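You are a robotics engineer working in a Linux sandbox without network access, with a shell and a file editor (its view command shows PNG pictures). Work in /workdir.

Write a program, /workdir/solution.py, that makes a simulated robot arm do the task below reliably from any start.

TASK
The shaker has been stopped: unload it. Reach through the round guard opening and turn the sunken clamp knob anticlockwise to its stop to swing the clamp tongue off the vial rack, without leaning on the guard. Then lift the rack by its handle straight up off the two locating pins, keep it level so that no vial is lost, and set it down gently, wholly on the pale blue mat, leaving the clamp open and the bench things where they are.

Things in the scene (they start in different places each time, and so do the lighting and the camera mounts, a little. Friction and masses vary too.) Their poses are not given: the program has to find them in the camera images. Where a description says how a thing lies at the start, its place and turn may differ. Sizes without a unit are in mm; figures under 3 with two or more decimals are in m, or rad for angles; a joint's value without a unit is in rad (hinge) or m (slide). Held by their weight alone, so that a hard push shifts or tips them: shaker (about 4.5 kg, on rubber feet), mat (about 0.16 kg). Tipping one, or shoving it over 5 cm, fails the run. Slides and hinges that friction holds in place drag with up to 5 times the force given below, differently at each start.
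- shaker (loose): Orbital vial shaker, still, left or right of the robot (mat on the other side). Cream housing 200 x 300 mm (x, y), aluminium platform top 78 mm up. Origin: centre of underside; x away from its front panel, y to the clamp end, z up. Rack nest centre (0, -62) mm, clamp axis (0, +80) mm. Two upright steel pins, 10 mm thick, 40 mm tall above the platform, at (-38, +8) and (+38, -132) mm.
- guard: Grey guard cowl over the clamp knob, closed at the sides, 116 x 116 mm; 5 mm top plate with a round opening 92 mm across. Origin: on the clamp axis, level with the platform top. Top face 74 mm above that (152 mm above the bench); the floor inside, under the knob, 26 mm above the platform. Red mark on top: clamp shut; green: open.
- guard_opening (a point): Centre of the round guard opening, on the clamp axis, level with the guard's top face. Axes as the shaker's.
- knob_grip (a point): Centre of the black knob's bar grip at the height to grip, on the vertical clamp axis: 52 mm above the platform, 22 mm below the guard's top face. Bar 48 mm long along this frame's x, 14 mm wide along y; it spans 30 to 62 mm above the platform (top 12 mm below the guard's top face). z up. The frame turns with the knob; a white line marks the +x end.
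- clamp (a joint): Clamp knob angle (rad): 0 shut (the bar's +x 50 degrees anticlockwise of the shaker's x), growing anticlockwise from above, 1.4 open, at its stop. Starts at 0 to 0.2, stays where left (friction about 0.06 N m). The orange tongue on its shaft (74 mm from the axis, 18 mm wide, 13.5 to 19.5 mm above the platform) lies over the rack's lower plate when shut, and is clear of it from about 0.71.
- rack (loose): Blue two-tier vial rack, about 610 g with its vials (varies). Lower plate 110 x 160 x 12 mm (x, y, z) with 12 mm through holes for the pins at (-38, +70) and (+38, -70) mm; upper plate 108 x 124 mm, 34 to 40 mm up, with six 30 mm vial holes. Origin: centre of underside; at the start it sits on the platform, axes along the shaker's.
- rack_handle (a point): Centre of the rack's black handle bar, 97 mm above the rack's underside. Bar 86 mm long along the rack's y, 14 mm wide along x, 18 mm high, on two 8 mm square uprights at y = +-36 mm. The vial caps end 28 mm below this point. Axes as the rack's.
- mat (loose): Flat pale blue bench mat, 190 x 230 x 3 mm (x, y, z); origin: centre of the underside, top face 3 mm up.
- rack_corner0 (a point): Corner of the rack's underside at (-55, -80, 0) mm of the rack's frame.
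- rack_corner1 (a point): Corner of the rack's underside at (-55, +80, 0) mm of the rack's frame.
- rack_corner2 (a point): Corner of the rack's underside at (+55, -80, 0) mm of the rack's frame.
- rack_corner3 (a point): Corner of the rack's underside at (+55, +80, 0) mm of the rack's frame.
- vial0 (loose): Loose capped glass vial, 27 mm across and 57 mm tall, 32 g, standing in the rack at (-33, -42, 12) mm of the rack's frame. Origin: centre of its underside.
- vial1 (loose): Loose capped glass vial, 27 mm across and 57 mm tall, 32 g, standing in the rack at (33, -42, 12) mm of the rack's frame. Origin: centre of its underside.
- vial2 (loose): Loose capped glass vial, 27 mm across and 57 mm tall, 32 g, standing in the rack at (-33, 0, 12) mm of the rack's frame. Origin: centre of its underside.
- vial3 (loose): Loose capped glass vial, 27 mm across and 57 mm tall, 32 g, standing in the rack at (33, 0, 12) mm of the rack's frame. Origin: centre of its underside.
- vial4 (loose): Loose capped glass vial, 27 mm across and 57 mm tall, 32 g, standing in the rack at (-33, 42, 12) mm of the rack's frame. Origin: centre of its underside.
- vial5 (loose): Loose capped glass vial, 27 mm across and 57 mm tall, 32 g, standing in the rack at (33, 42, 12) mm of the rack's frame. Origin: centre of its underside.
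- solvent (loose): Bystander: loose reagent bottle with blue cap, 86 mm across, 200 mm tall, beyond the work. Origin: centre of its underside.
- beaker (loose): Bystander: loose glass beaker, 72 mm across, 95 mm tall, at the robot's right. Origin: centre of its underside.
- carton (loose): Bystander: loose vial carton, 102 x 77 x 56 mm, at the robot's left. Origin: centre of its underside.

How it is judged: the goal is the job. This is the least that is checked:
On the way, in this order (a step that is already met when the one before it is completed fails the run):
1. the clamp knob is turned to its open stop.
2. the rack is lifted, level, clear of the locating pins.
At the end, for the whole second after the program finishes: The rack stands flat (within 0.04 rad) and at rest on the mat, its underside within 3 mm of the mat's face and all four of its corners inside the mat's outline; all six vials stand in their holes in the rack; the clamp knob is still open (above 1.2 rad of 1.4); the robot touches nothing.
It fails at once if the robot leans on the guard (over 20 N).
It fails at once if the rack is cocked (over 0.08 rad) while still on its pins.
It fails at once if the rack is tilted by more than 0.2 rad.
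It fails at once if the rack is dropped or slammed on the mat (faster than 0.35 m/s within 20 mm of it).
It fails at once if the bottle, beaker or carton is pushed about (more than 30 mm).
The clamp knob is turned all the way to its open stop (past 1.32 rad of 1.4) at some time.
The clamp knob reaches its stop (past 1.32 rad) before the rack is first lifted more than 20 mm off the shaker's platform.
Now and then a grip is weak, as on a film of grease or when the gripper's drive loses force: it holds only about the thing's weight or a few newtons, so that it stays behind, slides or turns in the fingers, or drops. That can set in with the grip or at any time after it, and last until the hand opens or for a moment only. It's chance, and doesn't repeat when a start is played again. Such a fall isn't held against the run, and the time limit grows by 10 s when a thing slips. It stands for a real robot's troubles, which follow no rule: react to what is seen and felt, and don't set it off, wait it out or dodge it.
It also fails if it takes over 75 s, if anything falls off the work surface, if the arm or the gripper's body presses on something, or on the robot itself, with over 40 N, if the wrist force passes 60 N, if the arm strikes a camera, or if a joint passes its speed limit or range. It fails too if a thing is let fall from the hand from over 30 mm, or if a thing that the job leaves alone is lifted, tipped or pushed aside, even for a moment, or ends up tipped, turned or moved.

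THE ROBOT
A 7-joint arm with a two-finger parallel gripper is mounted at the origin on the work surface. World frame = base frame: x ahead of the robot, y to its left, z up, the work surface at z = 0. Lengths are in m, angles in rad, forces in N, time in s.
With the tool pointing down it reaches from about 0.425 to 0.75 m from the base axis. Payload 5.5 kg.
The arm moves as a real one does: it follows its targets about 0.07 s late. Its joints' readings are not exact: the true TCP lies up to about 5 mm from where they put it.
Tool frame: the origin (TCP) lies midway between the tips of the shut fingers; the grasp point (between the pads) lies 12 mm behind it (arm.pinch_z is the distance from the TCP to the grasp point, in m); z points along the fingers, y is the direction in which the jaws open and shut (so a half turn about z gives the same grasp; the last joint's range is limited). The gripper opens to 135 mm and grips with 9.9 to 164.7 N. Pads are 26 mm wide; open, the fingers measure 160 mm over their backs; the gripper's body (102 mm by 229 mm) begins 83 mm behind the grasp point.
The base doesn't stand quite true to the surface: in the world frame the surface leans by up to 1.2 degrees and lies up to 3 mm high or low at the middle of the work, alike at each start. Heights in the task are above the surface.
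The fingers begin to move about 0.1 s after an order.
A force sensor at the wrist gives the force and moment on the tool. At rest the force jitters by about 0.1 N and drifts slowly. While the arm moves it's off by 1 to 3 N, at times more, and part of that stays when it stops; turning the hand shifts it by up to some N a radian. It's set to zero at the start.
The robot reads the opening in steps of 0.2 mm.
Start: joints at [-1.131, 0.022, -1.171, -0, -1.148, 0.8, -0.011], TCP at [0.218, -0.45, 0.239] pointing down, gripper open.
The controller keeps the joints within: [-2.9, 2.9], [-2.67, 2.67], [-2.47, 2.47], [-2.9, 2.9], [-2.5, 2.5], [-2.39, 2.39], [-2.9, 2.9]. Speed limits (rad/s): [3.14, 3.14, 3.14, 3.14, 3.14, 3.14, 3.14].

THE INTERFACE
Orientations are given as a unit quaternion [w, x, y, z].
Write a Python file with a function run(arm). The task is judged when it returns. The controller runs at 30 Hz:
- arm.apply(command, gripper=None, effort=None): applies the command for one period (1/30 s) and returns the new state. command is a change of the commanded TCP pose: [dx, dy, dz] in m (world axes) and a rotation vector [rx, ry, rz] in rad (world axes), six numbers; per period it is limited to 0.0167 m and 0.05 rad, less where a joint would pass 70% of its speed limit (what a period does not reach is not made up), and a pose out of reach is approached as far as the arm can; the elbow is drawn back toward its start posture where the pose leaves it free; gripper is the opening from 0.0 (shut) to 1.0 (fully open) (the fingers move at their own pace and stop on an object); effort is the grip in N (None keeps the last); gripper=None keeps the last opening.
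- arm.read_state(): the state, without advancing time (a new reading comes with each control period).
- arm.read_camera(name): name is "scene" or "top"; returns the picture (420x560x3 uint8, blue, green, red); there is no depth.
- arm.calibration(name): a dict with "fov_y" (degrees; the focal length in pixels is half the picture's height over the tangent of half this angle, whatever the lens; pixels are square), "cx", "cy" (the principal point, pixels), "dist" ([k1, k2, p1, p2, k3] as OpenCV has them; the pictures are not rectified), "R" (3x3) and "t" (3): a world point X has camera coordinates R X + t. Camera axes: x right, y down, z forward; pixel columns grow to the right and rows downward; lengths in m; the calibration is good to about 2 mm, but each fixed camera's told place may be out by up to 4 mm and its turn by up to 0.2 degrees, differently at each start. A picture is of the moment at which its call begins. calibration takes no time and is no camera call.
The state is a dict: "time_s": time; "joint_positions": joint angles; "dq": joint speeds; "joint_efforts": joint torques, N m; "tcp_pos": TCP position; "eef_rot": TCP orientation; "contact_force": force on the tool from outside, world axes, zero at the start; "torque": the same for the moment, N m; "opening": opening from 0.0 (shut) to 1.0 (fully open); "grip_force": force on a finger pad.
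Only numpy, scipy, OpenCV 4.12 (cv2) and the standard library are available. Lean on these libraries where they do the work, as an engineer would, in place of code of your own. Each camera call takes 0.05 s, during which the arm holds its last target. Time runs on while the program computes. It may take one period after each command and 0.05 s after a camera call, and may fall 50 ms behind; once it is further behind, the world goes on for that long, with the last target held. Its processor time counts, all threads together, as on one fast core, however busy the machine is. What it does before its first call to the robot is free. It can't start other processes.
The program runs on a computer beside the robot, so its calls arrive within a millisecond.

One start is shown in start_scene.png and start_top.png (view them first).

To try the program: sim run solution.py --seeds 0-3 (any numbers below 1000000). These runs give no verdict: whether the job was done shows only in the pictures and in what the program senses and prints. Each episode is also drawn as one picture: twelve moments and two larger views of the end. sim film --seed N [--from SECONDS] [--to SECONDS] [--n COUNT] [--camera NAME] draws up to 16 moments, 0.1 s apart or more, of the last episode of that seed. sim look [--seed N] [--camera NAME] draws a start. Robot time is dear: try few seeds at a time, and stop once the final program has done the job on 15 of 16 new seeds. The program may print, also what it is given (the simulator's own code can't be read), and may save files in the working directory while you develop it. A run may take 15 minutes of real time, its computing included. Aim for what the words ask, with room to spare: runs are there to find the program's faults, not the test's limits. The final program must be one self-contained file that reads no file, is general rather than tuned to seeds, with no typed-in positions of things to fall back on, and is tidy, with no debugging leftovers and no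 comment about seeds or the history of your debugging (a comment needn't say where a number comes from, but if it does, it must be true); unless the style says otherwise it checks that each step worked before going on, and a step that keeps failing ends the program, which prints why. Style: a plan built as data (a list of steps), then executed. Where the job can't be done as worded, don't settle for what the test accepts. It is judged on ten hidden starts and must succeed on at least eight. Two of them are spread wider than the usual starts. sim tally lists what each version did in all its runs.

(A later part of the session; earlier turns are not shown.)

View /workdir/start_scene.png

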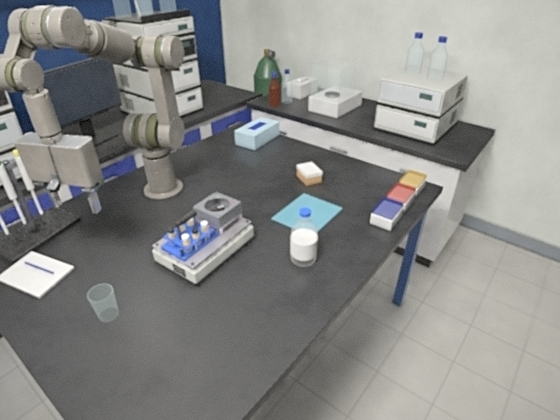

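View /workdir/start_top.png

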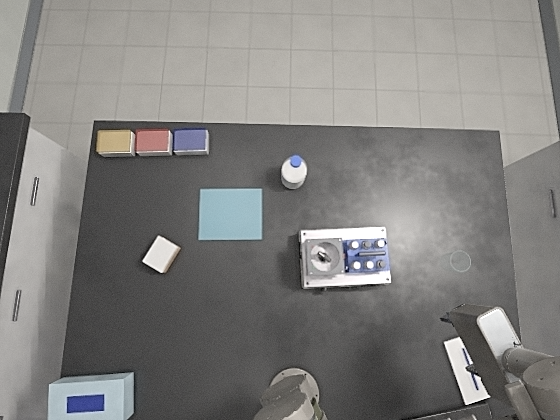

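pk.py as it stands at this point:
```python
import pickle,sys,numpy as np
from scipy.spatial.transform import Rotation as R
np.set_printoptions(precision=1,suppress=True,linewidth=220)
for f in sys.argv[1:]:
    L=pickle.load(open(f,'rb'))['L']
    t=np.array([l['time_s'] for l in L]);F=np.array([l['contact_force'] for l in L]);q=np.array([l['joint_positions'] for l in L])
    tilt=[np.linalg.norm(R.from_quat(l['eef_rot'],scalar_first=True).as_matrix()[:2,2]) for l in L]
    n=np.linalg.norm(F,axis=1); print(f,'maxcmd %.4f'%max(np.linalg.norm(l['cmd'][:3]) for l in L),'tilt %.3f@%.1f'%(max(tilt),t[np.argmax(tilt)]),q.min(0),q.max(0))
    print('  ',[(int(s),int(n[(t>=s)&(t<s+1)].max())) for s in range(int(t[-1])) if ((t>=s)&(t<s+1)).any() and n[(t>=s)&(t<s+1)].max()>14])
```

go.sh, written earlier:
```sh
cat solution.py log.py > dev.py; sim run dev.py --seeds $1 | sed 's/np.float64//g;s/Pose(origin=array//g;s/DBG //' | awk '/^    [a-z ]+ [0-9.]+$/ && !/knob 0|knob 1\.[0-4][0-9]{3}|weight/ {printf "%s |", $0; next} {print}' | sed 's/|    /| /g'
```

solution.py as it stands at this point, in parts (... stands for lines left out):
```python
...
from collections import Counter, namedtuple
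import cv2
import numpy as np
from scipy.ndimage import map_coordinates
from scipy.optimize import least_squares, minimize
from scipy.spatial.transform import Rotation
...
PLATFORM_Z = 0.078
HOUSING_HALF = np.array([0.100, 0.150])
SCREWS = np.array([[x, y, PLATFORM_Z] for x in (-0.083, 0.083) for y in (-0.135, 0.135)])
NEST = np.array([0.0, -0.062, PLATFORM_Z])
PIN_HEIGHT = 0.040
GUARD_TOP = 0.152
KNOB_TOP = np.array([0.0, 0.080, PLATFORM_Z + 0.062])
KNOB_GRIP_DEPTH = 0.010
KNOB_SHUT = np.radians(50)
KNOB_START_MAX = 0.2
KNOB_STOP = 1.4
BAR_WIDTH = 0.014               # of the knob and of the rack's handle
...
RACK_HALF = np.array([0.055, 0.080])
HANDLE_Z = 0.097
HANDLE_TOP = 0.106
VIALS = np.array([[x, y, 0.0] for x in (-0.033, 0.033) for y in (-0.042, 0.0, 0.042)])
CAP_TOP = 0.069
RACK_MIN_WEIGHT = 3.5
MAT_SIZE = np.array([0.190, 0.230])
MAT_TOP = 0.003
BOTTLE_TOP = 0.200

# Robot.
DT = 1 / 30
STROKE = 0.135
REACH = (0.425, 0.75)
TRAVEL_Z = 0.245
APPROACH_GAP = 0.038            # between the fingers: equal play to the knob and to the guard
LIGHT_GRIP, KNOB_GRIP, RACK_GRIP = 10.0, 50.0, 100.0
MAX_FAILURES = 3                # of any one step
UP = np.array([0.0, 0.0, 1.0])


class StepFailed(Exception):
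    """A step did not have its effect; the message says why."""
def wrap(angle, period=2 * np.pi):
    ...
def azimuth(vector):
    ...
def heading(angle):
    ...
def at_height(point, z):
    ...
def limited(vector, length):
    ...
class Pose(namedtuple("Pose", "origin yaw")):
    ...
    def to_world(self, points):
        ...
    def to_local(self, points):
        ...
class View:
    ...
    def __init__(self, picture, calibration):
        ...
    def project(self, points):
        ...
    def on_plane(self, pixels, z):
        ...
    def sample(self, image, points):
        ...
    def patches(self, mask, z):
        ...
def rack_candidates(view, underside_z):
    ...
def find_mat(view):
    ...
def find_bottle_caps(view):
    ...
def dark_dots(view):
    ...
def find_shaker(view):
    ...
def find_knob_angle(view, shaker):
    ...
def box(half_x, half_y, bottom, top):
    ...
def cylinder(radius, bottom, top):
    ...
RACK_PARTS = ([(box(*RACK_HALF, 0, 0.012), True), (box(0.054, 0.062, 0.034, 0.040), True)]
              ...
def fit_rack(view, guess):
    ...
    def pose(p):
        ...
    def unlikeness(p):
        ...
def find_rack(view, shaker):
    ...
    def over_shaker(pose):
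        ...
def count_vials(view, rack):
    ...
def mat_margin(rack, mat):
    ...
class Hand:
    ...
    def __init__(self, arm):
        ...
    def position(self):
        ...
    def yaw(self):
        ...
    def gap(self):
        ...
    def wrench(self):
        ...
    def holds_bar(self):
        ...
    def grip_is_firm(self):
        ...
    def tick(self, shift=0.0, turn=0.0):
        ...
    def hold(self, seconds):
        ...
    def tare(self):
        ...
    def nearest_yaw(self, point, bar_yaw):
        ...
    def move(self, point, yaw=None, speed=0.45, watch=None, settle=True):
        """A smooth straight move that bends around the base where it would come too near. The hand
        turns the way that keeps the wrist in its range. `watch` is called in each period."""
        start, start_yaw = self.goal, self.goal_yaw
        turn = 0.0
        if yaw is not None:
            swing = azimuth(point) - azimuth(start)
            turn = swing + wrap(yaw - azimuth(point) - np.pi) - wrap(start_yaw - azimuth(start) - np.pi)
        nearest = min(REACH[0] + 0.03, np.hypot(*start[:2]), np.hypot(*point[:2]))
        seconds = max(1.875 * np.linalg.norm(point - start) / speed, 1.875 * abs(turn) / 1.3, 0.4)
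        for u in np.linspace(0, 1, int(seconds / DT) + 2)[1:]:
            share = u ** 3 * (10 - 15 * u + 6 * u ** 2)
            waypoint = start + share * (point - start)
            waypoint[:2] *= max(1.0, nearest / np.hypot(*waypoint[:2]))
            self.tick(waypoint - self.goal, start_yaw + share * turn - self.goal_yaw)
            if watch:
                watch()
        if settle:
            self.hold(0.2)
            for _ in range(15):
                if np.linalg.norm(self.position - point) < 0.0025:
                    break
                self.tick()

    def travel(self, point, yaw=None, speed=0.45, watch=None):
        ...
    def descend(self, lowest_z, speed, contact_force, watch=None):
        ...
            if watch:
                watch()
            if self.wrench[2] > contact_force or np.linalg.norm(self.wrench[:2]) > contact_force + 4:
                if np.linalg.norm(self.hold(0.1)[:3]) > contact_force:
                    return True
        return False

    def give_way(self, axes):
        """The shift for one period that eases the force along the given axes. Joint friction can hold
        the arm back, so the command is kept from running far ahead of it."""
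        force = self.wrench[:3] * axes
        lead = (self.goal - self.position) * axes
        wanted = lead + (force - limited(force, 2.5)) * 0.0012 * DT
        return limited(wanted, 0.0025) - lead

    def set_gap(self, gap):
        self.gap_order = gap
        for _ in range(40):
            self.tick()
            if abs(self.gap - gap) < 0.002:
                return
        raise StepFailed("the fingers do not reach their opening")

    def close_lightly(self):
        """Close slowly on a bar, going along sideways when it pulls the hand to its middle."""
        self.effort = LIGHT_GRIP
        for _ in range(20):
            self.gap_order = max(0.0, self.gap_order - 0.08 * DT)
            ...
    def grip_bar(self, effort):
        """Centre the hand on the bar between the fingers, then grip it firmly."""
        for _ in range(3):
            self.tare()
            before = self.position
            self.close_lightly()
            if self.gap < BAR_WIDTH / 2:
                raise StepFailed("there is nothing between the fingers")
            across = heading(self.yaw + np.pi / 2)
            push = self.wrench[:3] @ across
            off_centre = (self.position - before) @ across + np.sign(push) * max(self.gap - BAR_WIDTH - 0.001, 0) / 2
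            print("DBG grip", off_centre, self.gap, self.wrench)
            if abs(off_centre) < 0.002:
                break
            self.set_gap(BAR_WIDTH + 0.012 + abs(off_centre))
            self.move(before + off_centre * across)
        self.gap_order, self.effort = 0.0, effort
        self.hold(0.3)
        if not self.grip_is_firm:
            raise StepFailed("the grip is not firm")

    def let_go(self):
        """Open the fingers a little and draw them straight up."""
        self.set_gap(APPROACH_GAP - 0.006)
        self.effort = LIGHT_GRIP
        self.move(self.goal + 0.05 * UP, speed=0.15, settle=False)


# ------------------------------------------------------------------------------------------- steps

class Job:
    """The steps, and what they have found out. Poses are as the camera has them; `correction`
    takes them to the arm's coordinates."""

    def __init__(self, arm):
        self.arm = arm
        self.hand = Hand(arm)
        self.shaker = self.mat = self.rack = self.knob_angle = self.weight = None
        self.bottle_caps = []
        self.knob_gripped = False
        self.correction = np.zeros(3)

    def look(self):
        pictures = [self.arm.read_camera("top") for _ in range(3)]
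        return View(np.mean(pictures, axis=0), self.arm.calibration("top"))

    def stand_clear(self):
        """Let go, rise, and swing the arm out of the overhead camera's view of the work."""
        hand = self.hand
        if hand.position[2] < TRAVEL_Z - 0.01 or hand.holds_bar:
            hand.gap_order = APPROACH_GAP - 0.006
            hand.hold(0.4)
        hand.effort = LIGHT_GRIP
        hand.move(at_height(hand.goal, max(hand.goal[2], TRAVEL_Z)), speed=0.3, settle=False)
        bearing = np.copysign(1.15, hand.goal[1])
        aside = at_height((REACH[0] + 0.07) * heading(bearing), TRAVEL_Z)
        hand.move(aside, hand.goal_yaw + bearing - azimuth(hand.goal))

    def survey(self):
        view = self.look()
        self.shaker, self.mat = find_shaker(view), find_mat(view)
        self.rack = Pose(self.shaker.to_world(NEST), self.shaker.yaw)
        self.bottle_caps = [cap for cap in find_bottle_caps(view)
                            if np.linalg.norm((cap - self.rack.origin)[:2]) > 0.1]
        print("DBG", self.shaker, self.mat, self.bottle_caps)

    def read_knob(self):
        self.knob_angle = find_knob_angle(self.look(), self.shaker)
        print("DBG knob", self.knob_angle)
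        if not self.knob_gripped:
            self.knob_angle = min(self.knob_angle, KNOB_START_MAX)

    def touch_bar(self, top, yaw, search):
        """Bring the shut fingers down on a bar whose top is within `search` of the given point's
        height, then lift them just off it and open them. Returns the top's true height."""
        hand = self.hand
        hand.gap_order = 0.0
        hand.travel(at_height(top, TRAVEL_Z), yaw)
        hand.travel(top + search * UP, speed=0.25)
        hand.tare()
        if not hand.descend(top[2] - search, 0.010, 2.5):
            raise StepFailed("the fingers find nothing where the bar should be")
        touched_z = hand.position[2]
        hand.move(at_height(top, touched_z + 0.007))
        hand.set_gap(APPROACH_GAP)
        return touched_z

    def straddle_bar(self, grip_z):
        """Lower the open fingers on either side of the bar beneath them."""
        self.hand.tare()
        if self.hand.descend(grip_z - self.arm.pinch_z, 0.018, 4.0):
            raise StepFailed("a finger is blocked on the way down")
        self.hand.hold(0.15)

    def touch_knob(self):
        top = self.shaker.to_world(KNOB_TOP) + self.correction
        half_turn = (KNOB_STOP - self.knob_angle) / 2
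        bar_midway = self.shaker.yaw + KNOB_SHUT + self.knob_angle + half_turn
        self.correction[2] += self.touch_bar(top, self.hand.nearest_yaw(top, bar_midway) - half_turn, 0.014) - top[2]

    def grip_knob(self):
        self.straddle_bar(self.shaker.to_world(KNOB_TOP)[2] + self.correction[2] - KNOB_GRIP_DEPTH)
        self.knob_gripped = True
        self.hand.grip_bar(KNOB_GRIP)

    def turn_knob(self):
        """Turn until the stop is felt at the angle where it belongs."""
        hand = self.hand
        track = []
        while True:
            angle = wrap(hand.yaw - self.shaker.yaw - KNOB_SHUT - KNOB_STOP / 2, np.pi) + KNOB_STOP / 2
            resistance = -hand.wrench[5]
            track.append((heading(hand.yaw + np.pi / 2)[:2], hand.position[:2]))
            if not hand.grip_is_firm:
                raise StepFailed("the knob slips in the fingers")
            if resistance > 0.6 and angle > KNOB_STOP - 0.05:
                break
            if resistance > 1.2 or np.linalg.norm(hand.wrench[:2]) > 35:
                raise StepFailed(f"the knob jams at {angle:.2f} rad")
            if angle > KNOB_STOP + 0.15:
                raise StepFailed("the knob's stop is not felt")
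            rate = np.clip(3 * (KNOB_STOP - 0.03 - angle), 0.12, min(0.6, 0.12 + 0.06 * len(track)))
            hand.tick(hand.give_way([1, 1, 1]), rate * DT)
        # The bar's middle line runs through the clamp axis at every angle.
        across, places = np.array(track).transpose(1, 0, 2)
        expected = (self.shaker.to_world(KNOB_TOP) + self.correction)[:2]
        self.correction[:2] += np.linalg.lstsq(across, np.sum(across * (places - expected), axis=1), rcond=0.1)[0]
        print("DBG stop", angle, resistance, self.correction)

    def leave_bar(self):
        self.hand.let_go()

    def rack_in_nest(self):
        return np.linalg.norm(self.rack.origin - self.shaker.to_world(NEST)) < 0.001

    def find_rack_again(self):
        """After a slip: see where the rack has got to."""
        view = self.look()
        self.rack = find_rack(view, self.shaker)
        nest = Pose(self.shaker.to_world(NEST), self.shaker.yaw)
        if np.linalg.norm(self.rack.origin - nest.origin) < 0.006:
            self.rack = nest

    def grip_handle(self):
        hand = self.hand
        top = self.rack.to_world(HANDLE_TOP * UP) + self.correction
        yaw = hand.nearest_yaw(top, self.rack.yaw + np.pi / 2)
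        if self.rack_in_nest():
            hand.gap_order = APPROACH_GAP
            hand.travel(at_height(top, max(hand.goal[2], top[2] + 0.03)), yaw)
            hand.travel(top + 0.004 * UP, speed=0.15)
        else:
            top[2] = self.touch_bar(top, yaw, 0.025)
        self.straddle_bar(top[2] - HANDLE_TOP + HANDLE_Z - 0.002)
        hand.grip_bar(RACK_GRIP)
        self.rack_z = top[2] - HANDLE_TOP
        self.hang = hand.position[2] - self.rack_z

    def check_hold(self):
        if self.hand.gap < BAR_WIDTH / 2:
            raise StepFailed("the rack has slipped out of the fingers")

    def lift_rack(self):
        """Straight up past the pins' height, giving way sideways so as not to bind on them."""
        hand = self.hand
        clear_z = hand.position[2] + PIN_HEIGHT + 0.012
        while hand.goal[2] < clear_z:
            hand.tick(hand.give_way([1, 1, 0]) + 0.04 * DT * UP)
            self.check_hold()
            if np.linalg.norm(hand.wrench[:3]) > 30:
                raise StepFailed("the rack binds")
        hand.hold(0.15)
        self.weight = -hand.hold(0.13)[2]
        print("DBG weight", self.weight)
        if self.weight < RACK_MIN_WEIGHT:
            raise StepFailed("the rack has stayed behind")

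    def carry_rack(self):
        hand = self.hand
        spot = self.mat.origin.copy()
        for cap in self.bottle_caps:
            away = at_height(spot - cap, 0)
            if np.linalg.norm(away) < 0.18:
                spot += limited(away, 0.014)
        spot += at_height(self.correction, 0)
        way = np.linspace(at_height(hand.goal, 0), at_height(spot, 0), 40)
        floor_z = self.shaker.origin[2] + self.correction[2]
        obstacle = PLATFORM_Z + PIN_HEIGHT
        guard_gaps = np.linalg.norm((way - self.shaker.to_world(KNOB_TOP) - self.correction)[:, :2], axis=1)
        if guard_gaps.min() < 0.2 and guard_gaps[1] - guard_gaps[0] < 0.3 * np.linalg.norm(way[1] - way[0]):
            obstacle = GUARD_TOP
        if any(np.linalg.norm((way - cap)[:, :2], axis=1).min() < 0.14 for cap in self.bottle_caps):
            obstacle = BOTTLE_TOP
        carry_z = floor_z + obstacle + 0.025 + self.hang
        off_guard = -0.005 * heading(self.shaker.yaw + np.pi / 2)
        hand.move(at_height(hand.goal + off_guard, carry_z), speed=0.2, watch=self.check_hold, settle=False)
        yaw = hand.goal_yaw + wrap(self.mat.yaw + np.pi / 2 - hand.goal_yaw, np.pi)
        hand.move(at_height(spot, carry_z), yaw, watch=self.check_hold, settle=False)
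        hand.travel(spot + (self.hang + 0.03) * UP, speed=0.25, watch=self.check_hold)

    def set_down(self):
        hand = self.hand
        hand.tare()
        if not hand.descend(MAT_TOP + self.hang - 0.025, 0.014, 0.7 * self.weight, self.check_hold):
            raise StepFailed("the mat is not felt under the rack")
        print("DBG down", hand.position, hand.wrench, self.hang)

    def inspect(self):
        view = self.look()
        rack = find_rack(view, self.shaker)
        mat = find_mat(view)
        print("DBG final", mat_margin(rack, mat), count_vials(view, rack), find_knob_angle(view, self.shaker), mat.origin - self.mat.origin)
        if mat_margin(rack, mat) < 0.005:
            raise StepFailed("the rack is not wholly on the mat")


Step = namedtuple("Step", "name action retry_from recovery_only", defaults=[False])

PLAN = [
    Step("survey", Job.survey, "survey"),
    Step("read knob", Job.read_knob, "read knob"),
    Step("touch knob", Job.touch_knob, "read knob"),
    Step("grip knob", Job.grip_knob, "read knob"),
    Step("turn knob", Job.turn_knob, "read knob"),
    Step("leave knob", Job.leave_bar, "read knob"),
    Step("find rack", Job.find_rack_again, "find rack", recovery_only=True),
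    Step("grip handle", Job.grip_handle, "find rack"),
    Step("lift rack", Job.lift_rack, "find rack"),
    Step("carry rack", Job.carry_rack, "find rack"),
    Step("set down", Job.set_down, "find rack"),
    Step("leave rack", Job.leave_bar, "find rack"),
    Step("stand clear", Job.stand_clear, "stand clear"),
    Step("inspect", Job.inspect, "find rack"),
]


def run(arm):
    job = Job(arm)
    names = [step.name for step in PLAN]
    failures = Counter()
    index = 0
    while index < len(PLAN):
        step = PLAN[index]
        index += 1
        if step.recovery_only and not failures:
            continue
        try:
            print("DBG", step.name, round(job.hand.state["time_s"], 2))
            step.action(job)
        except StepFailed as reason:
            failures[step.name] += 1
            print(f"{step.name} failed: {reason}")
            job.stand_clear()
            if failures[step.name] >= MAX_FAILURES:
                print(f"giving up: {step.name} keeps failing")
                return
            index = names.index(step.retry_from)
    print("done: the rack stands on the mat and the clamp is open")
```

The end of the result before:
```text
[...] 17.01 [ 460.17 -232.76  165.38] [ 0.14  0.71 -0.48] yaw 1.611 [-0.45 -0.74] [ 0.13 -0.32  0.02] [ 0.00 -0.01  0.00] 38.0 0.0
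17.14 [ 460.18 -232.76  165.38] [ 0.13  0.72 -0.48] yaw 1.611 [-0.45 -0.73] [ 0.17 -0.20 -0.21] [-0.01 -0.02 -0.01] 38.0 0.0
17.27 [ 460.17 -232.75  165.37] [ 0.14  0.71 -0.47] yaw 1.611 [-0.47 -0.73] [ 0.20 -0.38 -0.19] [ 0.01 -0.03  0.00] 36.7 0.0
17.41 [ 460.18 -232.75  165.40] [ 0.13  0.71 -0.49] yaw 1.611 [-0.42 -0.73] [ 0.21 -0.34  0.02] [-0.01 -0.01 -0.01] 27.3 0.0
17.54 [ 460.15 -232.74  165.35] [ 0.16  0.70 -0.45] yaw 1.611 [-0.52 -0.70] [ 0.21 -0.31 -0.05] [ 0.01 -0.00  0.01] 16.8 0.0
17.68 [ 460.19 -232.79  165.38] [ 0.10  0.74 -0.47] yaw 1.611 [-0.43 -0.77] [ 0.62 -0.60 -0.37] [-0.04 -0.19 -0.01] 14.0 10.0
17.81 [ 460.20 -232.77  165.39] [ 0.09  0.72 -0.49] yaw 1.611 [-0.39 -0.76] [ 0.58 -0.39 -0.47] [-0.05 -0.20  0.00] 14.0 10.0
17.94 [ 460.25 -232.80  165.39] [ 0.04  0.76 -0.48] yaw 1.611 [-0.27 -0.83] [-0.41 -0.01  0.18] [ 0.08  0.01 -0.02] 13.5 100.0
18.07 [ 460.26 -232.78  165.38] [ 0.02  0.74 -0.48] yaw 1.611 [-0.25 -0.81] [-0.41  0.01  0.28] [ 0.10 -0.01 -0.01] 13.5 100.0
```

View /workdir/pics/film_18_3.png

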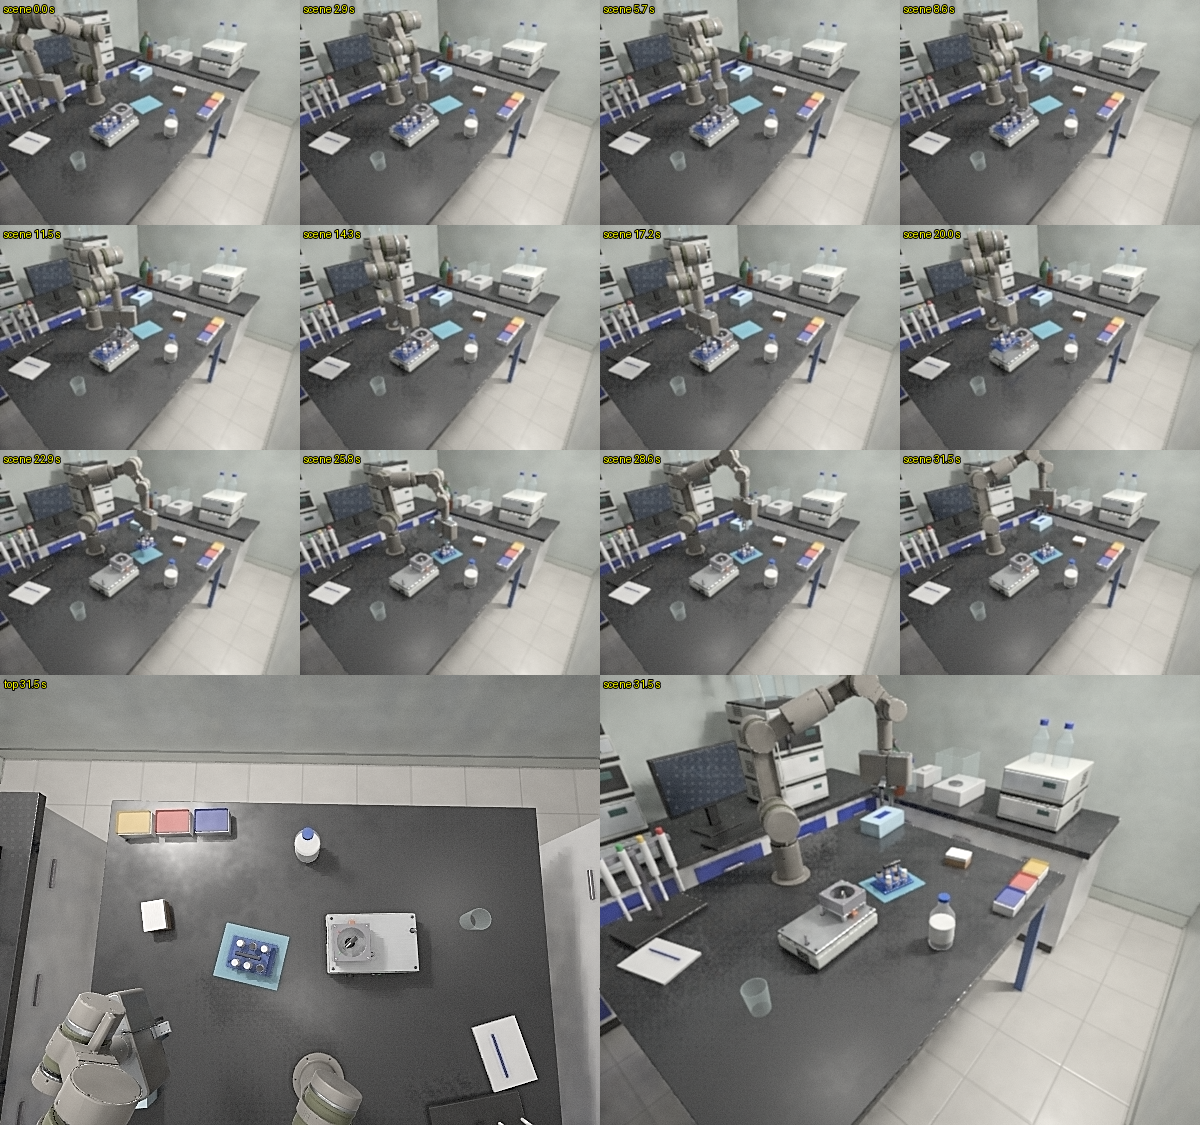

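```bash
cd /workdir; python3 - <<'E'
s=open('solution.py').read()
def R(a,b):
    global s
    assert s.count(a)==1,a
    s=s.replace(a,b)
R("""        nearest = min(REACH[0] + 0.03, np.hypot(*start[:2]), np.hypot(*point[:2]))
        seconds = max(1.875 * np.linalg.norm(point - start) / speed, 1.875 * abs(turn) / 1.3, 0.4)
""","""        nearest = min(REACH[0] + 0.03, np.hypot(*start[:2]), np.hypot(*point[:2]))
        path = np.linspace(start, point, 50)
        path[:, :2] *= np.maximum(1.0, nearest / np.linalg.norm(path[:, :2], axis=1, keepdims=True))
        along = np.r_[0, np.cumsum(np.linalg.norm(np.diff(path, axis=0), axis=1))]
        seconds = max(1.875 * along[-1] / speed, 1.875 * abs(turn) / 1.3, 0.4)
""")
R("""            waypoint = start + share * (point - start)
            waypoint[:2] *= max(1.0, nearest / np.hypot(*waypoint[:2]))
""","""            waypoint = np.array([np.interp(share * along[-1], along, axis) for axis in path.T])
""")
R("def give_way(self, axes):","def give_way(self, axes, max_lead=0.0025):")
R("* 0.0012 * DT\n        return limited(wanted, 0.0025) - lead","* 0.0012 * DT\n        return limited(wanted, max_lead) - lead")
R("""            hand.tick(hand.give_way([1, 1, 1]), rate * DT)
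""","""            rate *= np.interp(np.linalg.norm(hand.wrench[:2]), [10, 25], [1.0, 0.3])
            hand.tick(hand.give_way([1, 1, 0], 0.006) + hand.give_way(UP, 0.003), rate * DT)
""")
R("self.goal + 0.05 * UP, speed=0.15","self.goal + 0.08 * UP, speed=0.2")
R("np.copysign(1.15,","np.copysign(1.12,")
open('solution.py','w').write(s)
E
bash go.sh 6-13 > out.txt; cat out.txt;  python3 pk.py $(grep -o 'logs/.*pkl' out.txt)
```

```text
seed 6: ran (32.04 s, 0.39 s of it while the program computed)
  peaks (forces smoothed over 0.04 s; joint_speed as a share of its limit): {'wrist_N': 17.99, 'joint_speed': 0.31}
  printed:
    survey 0.0 | ([ 0.4972,  0.1971, -0.0024]), yaw=(-0.060152218395550516)) ([ 0.5901, -0.1542,  0.003 ]), yaw=(-0.09392316690242453)) [array([0.7917, 0.1042, 0.2   ])]
    read knob 0.0
    knob 0.18000000000000044
    touch knob 0.0
    grip knob 7.85 | grip 0.0007537518125517678 0.015563554306007693 [-0.531   0.4334 -0.681   0.0307  0.118  -0.1587]
    turn knob 10.82 | stop 1.4256518076554057 0.6919649488186944 [0.0045 0.0046 0.0006]
    leave knob 13.82 | grip handle 14.85 | grip 0.0002585165336683525 0.01397543651968038 [ 0.4377 -0.0014 -0.5457 -0.01   -0.1969 -0.0275]
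    lift rack 19.62 | weight 5.464422040323809
    carry rack 21.22 | set down 23.95 | down [ 0.5948 -0.1503  0.0893] [-3.7587  1.2975 17.122   0.0823  0.7317  0.0076] 0.08351752298642794
    leave rack 26.25 | stand clear 27.28 | inspect 30.42 | rack 0.9145891666412354 ([ 0.5907, -0.1514,  0.003 ]), yaw=(-0.09413857226142572))
    final 0.03192605675635807 6 1.4 [ 0.0002 -0.0001  0.    ]
    done: the rack stands on the mat and the clamp is open
    logs/223740355.pkl
seed 7: ran (33.48 s, 0.37 s of it while the program computed)
  peaks (forces smoothed over 0.04 s; joint_speed as a share of its limit): {'wrist_N': 19.23, 'joint_speed': 0.7}
  printed:
    survey 0.0 | ([ 0.4534, -0.2603,  0.0083]), yaw=(-0.13477096410181266)) ([0.4949, 0.3268, 0.003 ]), yaw=(0.19413951661875983)) [array([0.7796, 0.0722, 0.2   ])]
    read knob 0.0
    knob 0.2800000000000005
    touch knob 0.0
    grip knob 6.12 | grip -0.0026320226628089964 0.01413424829831311 [ 3.673   0.6744 18.5796  0.1637 -0.9922 -0.103 ]
    grip 0.00020226712925564208 0.01413424829831311 [ 0.2943  1.3243  0.0284  0.3313 -0.2161 -0.0662]
    turn knob 10.75 | stop 1.4135829369144373 0.6589539857238297 [ 0.0047  0.001  -0.0028]
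    leave knob 13.62 | grip handle 14.65 | grip -4.888150622985002e-05 0.01397543651968038 [ 0.2635 -0.1475 -0.1481 -0.0326 -0.1632  0.0106]
    lift rack 19.42 | weight 5.924069539515424
    carry rack 21.02 | set down 25.55 | down [0.4993 0.3275 0.0814] [-2.01   -1.1864 11.9413  0.0024  0.6476  0.0153] 0.08344876052367269
    leave rack 28.38 | stand clear 29.42 | inspect 31.85 | rack 0.9121627807617188 ([0.4941, 0.3208, 0.003 ]), yaw=(0.1894112322320266))
    final 0.028508906812761595 6 1.3600000000000014 [-0.0002  0.0002  0.    ]
    done: the rack stands on the mat and the clamp is open
    logs/223741921.pkl
seed 8: ran (31.95 s, 0.43 s of it while the program computed)
  peaks (forces smoothed over 0.04 s; joint_speed as a share of its limit): {'wrist_N': 19.31, 'joint_speed': 0.31}
  printed:
    survey 0.0 | ([ 0.5272,  0.2095, -0.0023]), yaw=(0.1443427589445485)) ([ 0.4903, -0.3079,  0.003 ]), yaw=(-0.07450645886881979)) [array([0.8062, 0.0826, 0.2   ])]
    read knob 0.0
    knob 0.10000000000000037
    touch knob 0.0
    grip knob 7.83 | grip -0.00018057876965447514 0.01413424829831311 [-5.5825  1.977  16.4091  0.4747  1.2683 -0.0441]
    turn knob 10.79 | stop 1.4148296908117548 0.6127251803773082 [0.0015 0.0043 0.0003]
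    leave knob 13.89 | grip handle 14.93 | grip 2.503039940778332e-06 0.01397543651968038 [-0.5673  0.0513 -0.2233 -0.0087  0.0414 -0.0228]
    lift rack 19.69 | weight 6.114229763335561
    carry rack 21.29 | set down 24.66 | down [ 0.4919 -0.3044  0.0914] [-2.1663  1.816  12.7851  0.1863  0.3526  0.0101] 0.08349216249693665
    leave rack 26.79 | stand clear 27.82 | inspect 30.23 | rack 0.917209804058075 ([ 0.4885, -0.3051,  0.003 ]), yaw=(-0.08051038782684596))
    final 0.03219963113915077 6 1.4 [-0.      0.0001  0.    ]
    done: the rack stands on the mat and the clamp is open
    logs/223739420.pkl
seed 9: ran (32.18 s, 0.43 s of it while the program computed)
  peaks (forces smoothed over 0.04 s; joint_speed as a share of its limit): {'wrist_N': 18.43, 'joint_speed': 0.67}
  printed:
    survey 0.0 | ([ 0.4367, -0.2884,  0.0108]), yaw=(0.13685131886018542)) ([0.6213, 0.1946, 0.003 ]), yaw=(0.24745050887239795)) [array([ 0.7534, -0.099 ,  0.2   ])]
    read knob 0.0
    knob 0.22000000000000047
    touch knob 0.0
    grip knob 6.21 | grip 0.0003097065025545475 0.015404742527374964 [-3.1028  1.7243  6.5218  0.3317  0.7123 -0.1918]
    turn knob 9.18 | stop 1.4230790247753153 0.6639234886285187 [-0.001  -0.0037 -0.0052]
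    leave knob 12.11 | grip handle 13.14 | grip -0.00017718347124141606 0.01397543651968038 [-0.4834 -0.9356 -0.2384 -0.235   0.0881  0.0075]
    lift rack 17.91 | weight 5.779553596761247
    carry rack 19.51 | set down 23.74 | down [0.6198 0.1908 0.0836] [-1.8954 -0.3046 11.7352  0.2998  0.3871  0.0128] 0.08345701008100749
    leave rack 26.41 | stand clear 27.44 | inspect 30.57 | rack 0.9401479363441467 ([0.6213, 0.1904, 0.003 ]), yaw=(0.24194895517319656))
    final 0.030558400469423708 6 1.3000000000000014 [0.0001 0.0002 0.    ]
    done: the rack stands on the mat and the clamp is open
    logs/223740614.pkl
seed 10: ran (31.7 s, 0.35 s of it while the program computed)
  peaks (forces smoothed over 0.04 s; joint_speed as a share of its limit): {'wrist_N': 21.32, 'joint_speed': 0.42}
  printed:
    survey 0.0 | ([ 0.6146,  0.1994, -0.0037]), yaw=(-0.17726272932972176)) ([ 0.4607, -0.1259,  0.003 ]), yaw=(0.2012930169780649)) [array([0.7847, 0.0068, 0.2   ])]
    read knob 0.0
    knob 0.12000000000000038
    touch knob 0.0
    grip knob 7.73 | grip -0.0018265628948062617 0.014293060076945844 [-4.3072 -2.6341 13.1281 -0.7244  1.0532 -0.1174]
    turn knob 10.7 | stop 1.4192962336316917 0.7401396961898188 [0.0012 0.004  0.0022]
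    leave knob 13.77 | grip handle 14.8 | grip -0.00028308996664549123 0.01397543651968038 [-0.1345  0.3572  0.342   0.0348 -0.0522  0.0697]
    lift rack 19.57 | weight 5.662528402204128
    carry rack 21.17 | set down 23.87 | down [ 0.4622 -0.122   0.0883] [-3.0512  0.722  14.9932 -0.2669  0.8677 -0.0414] 0.08338873097088016
    leave rack 26.2 | stand clear 27.23 | inspect 30.07 | rack 0.9157463908195496 ([ 0.4585, -0.1214,  0.003 ]), yaw=(0.20117385321880024))
    final 0.02979162794328208 6 1.4 [-0.0002 -0.0002  0.    ]
    done: the rack stands on the mat and the clamp is open
    logs/223785960.pkl
seed 11: ran (32.47 s, 0.42 s of it while the program computed)
  peaks (forces smoothed over 0.04 s; joint_speed as a share of its limit): {'wrist_N': 17.59, 'joint_speed': 0.32}
  printed:
    survey 0.0 | ([ 0.4983,  0.1498, -0.0023]), yaw=(-0.2326658151922807)) ([ 0.3807, -0.2548,  0.003 ]), yaw=(-0.20978705276157505)) [array([0.7718, 0.0599, 0.2   ])]
    read knob 0.0
    knob 0.2400000000000005
    touch knob 0.0
    grip knob 7.56 | grip 0.0032731849611323696 0.01413424829831311 [ 0.1498  4.6437  9.9579  1.0947 -0.0549  0.0459]
    grip -0.0003205619462136912 0.01413424829831311 [-2.0456 -1.3186  0.1855 -0.4558  0.4164  0.0609]
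    turn knob 12.22 | stop 1.4118131121915443 0.6244664550285917 [0.0071 0.0035 0.0014]
    leave knob 15.06 | grip handle 16.09 | grip 0.00034399075734708036 0.01397543651968038 [-0.2487  0.9319 -0.7111  0.229  -0.0397  0.0059]
    lift rack 20.86 | weight 6.143851005059421
    carry rack 22.46 | set down 25.43 | down [ 0.3883 -0.2515  0.0904] [-2.4327  2.3214 16.0745  0.2005  0.6288 -0.027 ] 0.0835310695351507
    leave rack 27.62 | stand clear 28.66 | inspect 30.86 | rack 0.9229286313056946 ([ 0.381 , -0.2519,  0.003 ]), yaw=(-0.21594059115113923))
    final 0.03205833221030377 6 1.4 [-0.0003  0.0001  0.    ]
    done: the rack stands on the mat and the clamp is open
    logs/223789547.pkl
seed 12: ran (32.91 s, 0.36 s of it while the program computed)
  peaks (forces smoothed over 0.04 s; joint_speed as a share of its limit): {'wrist_N': 16.83, 'joint_speed': 0.63}
  printed:
    survey 0.0 | ([ 0.4959, -0.1329,  0.0041]), yaw=(-0.16027434650774142)) ([0.493 , 0.2067, 0.003 ]), yaw=(-0.23374165413461956)) [array([ 0.7921, -0.0762,  0.2   ])]
    read knob 0.0
    knob 0.20000000000000046
    touch knob 0.0
    grip knob 6.4 | grip -0.002664955797758342 0.01413424829831311 [ 2.9408  2.6026 15.2537  0.4463 -0.8362 -0.1141]
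    grip -0.00015653679693098703 0.01413424829831311 [ 1.3346  5.8854 -0.1399  1.371  -0.3978 -0.1115]
    turn knob 11.03 | stop 1.4169406718871265 0.7245296349102769 [ 0.0029 -0.0008 -0.0006]
    leave knob 13.87 | grip handle 14.9 | grip -1.9696308991154216e-05 0.01397543651968038 [ 0.4208 -0.0022 -0.3372 -0.0918 -0.1398 -0.0112]
    lift rack 19.67 | weight 6.816667941645934
    carry rack 21.27 | set down 24.77 | down [0.4964 0.206  0.0833] [-2.831  -0.946  16.967   0.0955  0.4889  0.0243] 0.08346588328896472
    leave rack 27.5 | stand clear 28.53 | inspect 31.23 | rack 0.9245148301124573 ([0.4937, 0.2036, 0.003 ]), yaw=(-0.23207297265477286))
    final 0.03185538943922135 6 1.4 [0.0004 0.     0.    ]
    done: the rack stands on the mat and the clamp is open
    logs/223796711.pkl
seed 13: ran (31.87 s, 0.29 s of it while the program computed)
  peaks (forces smoothed over 0.04 s; joint_speed as a share of its limit): {'wrist_N': 10.53, 'joint_speed': 0.63}
  printed:
    survey 0.0 | ([ 0.4862, -0.133 ,  0.01  ]), yaw=(-0.11903124288283928)) ([0.5646, 0.1972, 0.003 ]), yaw=(-0.30017660437162696)) [array([ 0.7295, -0.0471,  0.2   ])]
    read knob 0.0
    knob 0.30000000000000054
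    touch knob 0.0
    grip knob 6.88 | grip -0.0015088758073518909 0.01413424829831311 [ 0.1941  3.2965 -3.9395  0.6559 -0.0678 -0.164 ]
    turn knob 9.85 | stop 1.4144827337718586 0.6708686765533874 [ 0.0015 -0.0009 -0.0065]
    leave knob 12.72 | grip handle 13.75 | grip -5.367314388552087e-05 0.01397543651968038 [ 0.0311  0.1642 -1.1294  0.0253 -0.0789 -0.0186]
    lift rack 18.52 | weight 6.936848419638123
    carry rack 20.12 | set down 23.62 | down [0.5665 0.1964 0.0836] [-1.8926 -0.7196  9.277   0.1449  0.1178  0.0362] 0.08346732419581408
    leave rack 26.28 | stand clear 27.32 | inspect 30.25 | rack 0.9172735214233398 ([0.5651, 0.1945, 0.003 ]), yaw=(-0.3015563833774164))
    final 0.03263768058129317 6 1.3800000000000014 [ 0.0003 -0.0004  0.    ]
    done: the rack stands on the mat and the clamp is open
    logs/223800063.pkl
seed 6 drawn, picture: /workdir/pics/film_26_6.png
seed 7 drawn, picture: /workdir/pics/film_26_7.png
seed 8 drawn, picture: /workdir/pics/film_26_8.png
seed 9 drawn, picture: /workdir/pics/film_26_9.png
seed 10 drawn, picture: /workdir/pics/film_26_10.png
seed 11 drawn, picture: /workdir/pics/film_26_11.png
seed 12 drawn, picture: /workdir/pics/film_26_12.png
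seed 13 drawn, picture: /workdir/pics/film_26_13.png
8 run
logs/223740355.pkl maxcmd 0.0149 tilt 0.012@23.5 [-1.1 -0.1 -1.3 -0.  -1.2  0.7 -1.8] [ 0.5  0.3 -0.8  0.  -1.   1.  -0. ]
   [(6, 15), (7, 15), (11, 21), (26, 14)]
logs/223741921.pkl maxcmd 0.0150 tilt 0.012@2.8 [-1.1 -0.1 -1.4 -0.  -1.2  0.6 -0. ] [ 1.1  0.3 -0.8  0.  -1.   1.   1.9]
   [(8, 19), (12, 14)]
logs/223739420.pkl maxcmd 0.0150 tilt 0.013@4.7 [-1.1 -0.1 -1.3 -0.  -1.2  0.6 -2.1] [ 0.5  0.3 -0.9  0.  -1.   0.9 -0. ]
   [(10, 19), (11, 22), (13, 14)]
logs/223740614.pkl maxcmd 0.0149 tilt 0.012@2.6 [-1.1 -0.1 -1.5 -0.  -1.2  0.6 -0. ] [ 1.1  0.5 -0.7  0.  -0.9  1.1  1.6]
   [(8, 15), (9, 19), (11, 18)]
logs/223785960.pkl maxcmd 0.0150 tilt 0.012@28.1 [-1.1 -0.1 -1.5 -0.  -1.2  0.5 -2.1] [ 0.4  0.6 -0.6  0.  -0.8  1.2 -0. ]
   [(10, 21), (11, 23)]
logs/223789547.pkl maxcmd 0.0149 tilt 0.012@4.6 [-1.1 -0.1 -1.6 -0.  -1.2  0.5 -2. ] [ 0.4  0.2 -1.   0.  -1.   0.9 -0. ]
   [(9, 18)]
logs/223796711.pkl maxcmd 0.0149 tilt 0.012@3.3 [-1.1 -0.1 -1.4 -0.  -1.2  0.6 -0. ] [ 1.1  0.1 -1.   0.  -1.   0.9  2.2]
   [(5, 14), (8, 16), (9, 16), (13, 15)]
logs/223800063.pkl maxcmd 0.0150 tilt 0.012@3.2 [-1.1 -0.1 -1.4 -0.  -1.2  0.6 -0. ] [ 1.1  0.3 -0.8  0.  -1.   1.   2.2]
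   [(9, 14)]
```

```bash
cd /workdir; python3 - <<'E'
s=open('solution.py').read()
def R(a,b):
    global s
    assert s.count(a)==1,a
    s=s.replace(a,b)
R("LIGHT_GRIP, KNOB_GRIP, RACK_GRIP = 10.0, 50.0, 100.0","SENSOR_HEIGHT = 0.24            # of the wrist sensor above the fingertips\nLIGHT_GRIP, KNOB_GRIP, RACK_GRIP, FULL_GRIP = 10.0, 50.0, 70.0, 160.0")
R("""    def set_gap(self, gap):
        self.gap_order = gap
        for _ in range(40):
            self.tick()
            if abs(self.gap - gap) < 0.002:
                return
        raise StepFailed("the fingers do not reach their opening")
""","""    def open_to(self, gap):
        \"\"\"Open slowly, so that a finger that meets something does not knock it.\"\"\"
        self.gap_order = self.gap
        for _ in range(40):
            self.gap_order = min(gap, self.gap_order + 0.08 * DT)
            self.tick()
            if self.gap > gap - 0.002:
                self.gap_order, self.effort = gap, LIGHT_GRIP
                return
        raise StepFailed("the fingers do not open")
""")
R("self.set_gap(BAR_WIDTH + 0.012 + abs(off_centre))","self.open_to(BAR_WIDTH + 0.012)")
R("""        self.set_gap(APPROACH_GAP - 0.006)
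        self.effort = LIGHT_GRIP
""","""        self.open_to(RELEASE_GAP)
""")
R("SENSOR_HEIGHT =","RELEASE_GAP = 0.030\nSENSOR_HEIGHT =")
R("""    def let_go(self):""","""    def blocked_side(self):
        \"\"\"The direction of the finger that is being pushed up, from the moment about the fingertips.\"\"\"
        moment = self.wrench[3:] + np.cross(SENSOR_HEIGHT * UP, self.wrench[:3])
        return np.sign(moment @ heading(self.yaw)) * heading(self.yaw + np.pi / 2)

    def let_go(self):""")
R("< 0.45))","< 0.55))")
i=s.index("class Job:")
s=s[:i]+'''class Job:
    """The steps, and what they have found out. Poses are as the camera has them; `correction`
    takes them to the arm's coordinates."""

    def __init__(self, arm):
        self.arm = arm
        self.hand = Hand(arm)
        self.shaker = self.nest = self.mat = None
        self.bottle_caps = []
        self.correction = np.zeros(3)
        self.knob_angle = None
        self.knob_track = []        # (direction across the bar, hand's place) while the knob is held
        self.rack = None            # None from the time it is gripped until it is seen again
        self.pick_z = None          # the hand's height at gripping the rack
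        self.hang = None            # from the fingertips down to the held rack's underside
        self.weight = None
        self.spot = None            # where the rack is to stand, in the arm's coordinates

    # Looking.

    def look(self):
        pictures = [self.arm.read_camera("top") for _ in range(3)]
        return View(np.mean(pictures, axis=0), self.arm.calibration("top"))

    def swing_aside(self, side):
        """Rise, and take the arm out of the overhead camera's view of the work."""
        hand = self.hand
        hand.move(at_height(hand.goal, max(hand.goal[2], TRAVEL_Z)), speed=0.3, settle=False)
        bearing = np.copysign(ASIDE_BEARING, side)
        hand.move(at_height(ASIDE_RADIUS * heading(bearing), TRAVEL_Z), hand.goal_yaw + bearing - azimuth(hand.goal))

    def stand_clear(self):
        self.hand.open_to(RELEASE_GAP)
        self.swing_aside(self.hand.goal[1])

    def change_side(self):
        self.swing_aside(-self.hand.goal[1])

    def survey(self):
        view = self.look()
        self.shaker, self.mat = find_shaker(view), find_mat(view)
        self.rack = self.nest = Pose(self.shaker.to_world(NEST), self.shaker.yaw)
        self.bottle_caps = [cap for cap in find_bottle_caps(view)
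                            if np.linalg.norm((cap - self.nest.origin)[:2]) > 0.1]
        print("DBG", self.shaker, self.mat, self.bottle_caps)

    def read_knob(self):
        angle = find_knob_angle(self.look(), self.shaker)
        self.knob_angle = angle if self.knob_track else min(angle, KNOB_START_MAX)
        print("DBG knob", angle)

    def locate_rack(self):
        rack = find_rack(self.look(), self.shaker)
        self.rack = self.nest if np.linalg.norm(rack.origin - self.nest.origin) < 0.005 else rack

    # Reaching for the knob's bar or the handle's.

    def touch_bar(self, top, yaw, search):
        """Bring the shut fingers down on a bar whose top is within `search` of the given point's
        height, then lift them just off it and open them. Returns the height of the touch."""
        hand = self.hand
        hand.gap_order = 0.0
        hand.travel(at_height(top, TRAVEL_Z), yaw)
        hand.travel(top + search * UP, speed=0.25)
        hand.tare()
        if not hand.descend(top[2] - search, 0.010, 2.5):
            raise StepFailed("the fingers find nothing where the bar should be")
        touched_z = hand.position[2]
        hand.move(at_height(top, touched_z + 0.007))
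        hand.open_to(APPROACH_GAP)
        return touched_z

    def straddle_bar(self, grip_z):
        """Lower the open fingers on either side of the bar; a finger that lands on it shows where it is."""
        hand = self.hand
        for _ in range(3):
            start = hand.goal
            hand.tare()
            if not hand.descend(grip_z - self.arm.pinch_z, 0.018, 4.0):
                hand.hold(0.15)
                return
            shift = 0.006 * hand.blocked_side()
            print("DBG blocked", hand.wrench, shift)
            hand.move(start + 0.002 * UP)
            hand.move(hand.goal + shift)
        raise StepFailed("a finger is blocked on the way down")

    # The clamp.

    def knob_top(self):
        return self.shaker.to_world(KNOB_TOP) + self.correction

    def touch_knob(self):
        top = self.knob_top()
        half_turn = (KNOB_STOP - self.knob_angle) / 2
        midway = self.hand.nearest_yaw(top, self.shaker.yaw + KNOB_SHUT + self.knob_angle + half_turn)
        self.correction[2] += self.touch_bar(top, midway - half_turn, 0.015) - top[2]

    def grip_knob(self):
        self.straddle_bar(self.knob_top()[2] - KNOB_GRIP_DEPTH)
        self.hand.grip_bar(KNOB_GRIP)

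    def turn_knob(self):
        """Turn until the stop is felt at the angle where it belongs."""
        hand = self.hand
        rate = 0.0
        for _ in range(round(10 / DT)):
            if not hand.grip_is_firm:
                raise StepFailed("the knob slips in the fingers")
            self.knob_track.append((heading(hand.yaw + np.pi / 2)[:2], hand.position[:2]))
            angle = wrap(hand.yaw - self.shaker.yaw - KNOB_SHUT - KNOB_STOP / 2, np.pi) + KNOB_STOP / 2
            resistance, side_force = -hand.wrench[5], np.linalg.norm(hand.wrench[:2])
            if resistance > 0.6 and angle > KNOB_STOP - 0.05:
                print("DBG stop", angle, resistance)
                return
            if resistance > 1.2 or side_force > 35:
                raise StepFailed(f"the knob jams at {angle:.2f} rad")
            if angle > KNOB_STOP + 0.15:
                break
            rate = min(rate + 0.06, np.clip(3 * (KNOB_STOP - 0.03 - angle), 0.12, 0.6))
            easing = np.interp(side_force, [10, 25], [1.0, 0.3])
            hand.tick(hand.give_way([1, 1, 0], 0.006) + hand.give_way(UP, 0.003), easing * rate * DT)
        raise StepFailed("the knob's stop is not felt")

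    def leave_knob(self):
        """Let go, and correct the camera by the clamp axis, where the bar's middle lines have crossed."""
        self.hand.let_go()
        across, places = np.array(self.knob_track).transpose(1, 0, 2)
        misses = np.sum(across * (places - self.knob_top()[:2]), axis=1)
        self.correction[:2] += np.linalg.lstsq(across, misses, rcond=0.1)[0]
        print("DBG corr", self.correction)

    # The rack.

    def rack_unseen(self):
        return self.rack is None

    def rack_unplaced(self):
        return self.rack is None or mat_margin(self.rack, self.mat) < 0.008

    def grip_handle(self):
        hand = self.hand
        rack, self.rack = self.rack, None
        top = rack.to_world(HANDLE_TOP * UP) + self.correction
        yaw = hand.nearest_yaw(top, rack.yaw + np.pi / 2)
        if rack is self.nest:
            hand.gap_order = APPROACH_GAP
            hand.travel(top + 0.03 * UP, yaw)
            hand.travel(top + 0.004 * UP, speed=0.15)
        else:
            top[2] = self.touch_bar(top, yaw, 0.025)
        underside_z = top[2] - HANDLE_TOP
        self.straddle_bar(underside_z + HANDLE_Z - 0.002)
        hand.grip_bar(RACK_GRIP)
        self.pick_z = hand.position[2]
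        self.hang = self.pick_z - underside_z

    def plan_route(self):
        """The spot on the mat, with room between gripper and bottle, and the hand's height on the way."""
        spot = self.mat.origin
        away = min((at_height(spot - cap, 0) for cap in self.bottle_caps), key=np.linalg.norm, default=None)
        if away is not None and np.linalg.norm(away) < 0.18:
            spot = spot + limited(away, 0.014)
        spot = spot + at_height(self.correction, 0)
        way = np.linspace(self.hand.goal[:2], spot[:2], 40)
        to_guard = np.linalg.norm(way - self.knob_top()[:2], axis=1)
        leaves_guard = to_guard[1] - to_guard[0] > 0.3 * np.linalg.norm(way[1] - way[0])
        obstacle_z = PLATFORM_Z + PIN_HEIGHT if leaves_guard else GUARD_TOP
        if any(np.linalg.norm(way - cap[:2], axis=1).min() < 0.14 for cap in self.bottle_caps):
            obstacle_z = BOTTLE_TOP
        return spot, self.shaker.origin[2] + self.correction[2] + obstacle_z + 0.025 + self.hang

    def watch_rack(self):
        """Squeeze harder if the grip weakens; fail if the handle has gone."""
        if self.hand.gap < BAR_WIDTH / 2:
            raise StepFailed("the rack has slipped out of the fingers")
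        if not self.hand.grip_is_firm:
            self.hand.effort = FULL_GRIP

    def lift_rack(self):
        """Straight up, giving way sideways so as not to bind on the pins, and weighing the rack while
        it can still be put back on them. Above the pins it eases away from the guard."""
        hand = self.hand
        self.spot, carry_z = self.plan_route()
        loads, speed = [], 0.0
        while hand.goal[2] < carry_z:
            rise = hand.position[2] - self.pick_z
            speed = min(speed + 0.3 * DT, 0.045 if rise < PIN_HEIGHT else 0.07, 0.01 + 5 * (carry_z - hand.goal[2]))
            if rise < PIN_HEIGHT + 0.004:
                sideways = hand.give_way([1, 1, 0])
            else:
                sideways = -0.1 * speed * DT * heading(self.shaker.yaw + np.pi / 2)
            hand.tick(sideways + speed * DT * UP)
            if np.linalg.norm(hand.wrench[:3]) > 30:
                raise StepFailed("the rack binds")
            if rise < PIN_HEIGHT - 0.010:
                loads.append(-hand.wrench[2])
                self.weight = np.median(loads[-7:])
                if not hand.grip_is_firm:
                    raise StepFailed("the grip on the handle has weakened")
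                if rise > 0.015 and self.weight < RACK_MIN_WEIGHT:
                    raise StepFailed("the rack stays behind")
            self.watch_rack()
        print("DBG weight", self.weight)

    def carry_rack(self):
        hand = self.hand
        yaw = hand.goal_yaw + wrap(self.mat.yaw + np.pi / 2 - hand.goal_yaw, np.pi)
        hand.move(at_height(self.spot, hand.goal[2]), yaw, watch=self.watch_rack, settle=False)
        hand.travel(self.spot + (self.hang + 0.03) * UP, speed=0.22, watch=self.watch_rack)

    def set_down(self):
        self.hand.tare()
        if not self.hand.descend(MAT_TOP + self.hang - 0.025, 0.013, 0.7 * self.weight, self.watch_rack):
            raise StepFailed("the mat is not felt under the rack")
        print("DBG down", self.hand.position, self.hand.wrench, self.hang)

    def leave_rack(self):
        self.hand.let_go()
        self.stand_clear()

    def lower_and_clear(self, lowest_z):
        """If the rack is still in the fingers, lower it until it stands before letting go."""
        if self.hand.holds_bar:
            self.hand.tare()
            self.hand.descend(lowest_z, 0.02, 4.0)
        self.stand_clear()

    def put_back(self):
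        self.lower_and_clear(self.pick_z - 0.002)

    def put_down(self):
        self.lower_and_clear(self.hang - 0.025)

    # The result.

    def check_rack(self):
        self.locate_rack()
        print("DBG margin", mat_margin(self.rack, self.mat))
        if self.rack_unplaced():
            raise StepFailed("the rack is not wholly on the mat")

    def check_vials(self):
        count = count_vials(self.look(), self.rack)
        if count < len(VIALS):
            raise StepFailed(f"only {count} vials stand in the rack")

    def check_clamp(self):
        self.read_knob()
        if self.knob_angle < KNOB_STOP - 0.25:
            raise StepFailed("the clamp is not open")


# A step runs if `needed` (where given) holds. If it fails, `recover` frees the hand and the plan
# goes on from the step `retry_from`.
Step = namedtuple("Step", "name action recover retry_from needed", defaults=[None])

PLAN = [
    Step("survey", Job.survey, Job.change_side, "survey"),
    Step("read knob", Job.read_knob, Job.change_side, "read knob"),
    Step("touch knob", Job.touch_knob, Job.stand_clear, "read knob"),
    Step("grip knob", Job.grip_knob, Job.stand_clear, "read knob"),
    Step("turn knob", Job.turn_knob, Job.stand_clear, "read knob"),
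    Step("leave knob", Job.leave_knob, Job.stand_clear, "read knob"),
    Step("locate rack", Job.locate_rack, Job.change_side, "locate rack", Job.rack_unseen),
    Step("grip handle", Job.grip_handle, Job.stand_clear, "locate rack", Job.rack_unplaced),
    Step("lift rack", Job.lift_rack, Job.put_back, "locate rack", Job.rack_unplaced),
    Step("carry rack", Job.carry_rack, Job.put_down, "locate rack", Job.rack_unplaced),
    Step("set down", Job.set_down, Job.put_down, "locate rack", Job.rack_unplaced),
    Step("leave rack", Job.leave_rack, Job.stand_clear, "locate rack"),
    Step("check rack", Job.check_rack, Job.change_side, "locate rack"),
    Step("check vials", Job.check_vials, Job.change_side, "check vials"),
    Step("check clamp", Job.check_clamp, Job.change_side, "read knob"),
]


def run(arm):
    job = Job(arm)
    names = [step.name for step in PLAN]
    failures = Counter()
    index = 0
    while index < len(PLAN):
        step = PLAN[index]
        index += 1
        if step.needed and not step.needed(job):
            continue
        try:
            print("DBG", step.name, round(job.hand.state["time_s"], 2))
            step.action(job)
        except StepFailed as reason:
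            print(f"{step.name} failed: {reason}")
            failures[step.name] += 1
            try:
                step.recover(job)
            except StepFailed as second_reason:
                print(f"giving up: {second_reason}")
                return
            if failures[step.name] >= MAX_FAILURES:
                print(f"giving up: {step.name} keeps failing")
                return
            index = names.index(step.retry_from)
    print("done: the rack stands on the mat with its vials, and the clamp is open")
'''
R("TRAVEL_Z = 0.245\n","TRAVEL_Z = 0.245\nASIDE_BEARING, ASIDE_RADIUS = 1.12, 0.50\n")
R('''    Step("leave rack", Job.leave_rack, Job.stand_clear, "locate rack"),''','''    Step("leave rack", Job.leave_rack, Job.stand_clear, "locate rack", Job.rack_unplaced),''')
open('solution.py','w').write(s)
E
time sim look --seed 100 --camera top; ls pics | head -30
```

```text
picture: /workdir/pics/look_1.png
film_14_0.png
film_14_1.png
film_18_2.png
film_18_3.png
film_18_4.png
film_18_5.png
film_26_10.png
film_26_11.png
film_26_12.png
film_26_13.png
film_26_6.png
film_26_7.png
film_26_8.png
film_26_9.png
look_1.png

real	0m4.464s
user	0m0.034s
sys	0m0.007s
```

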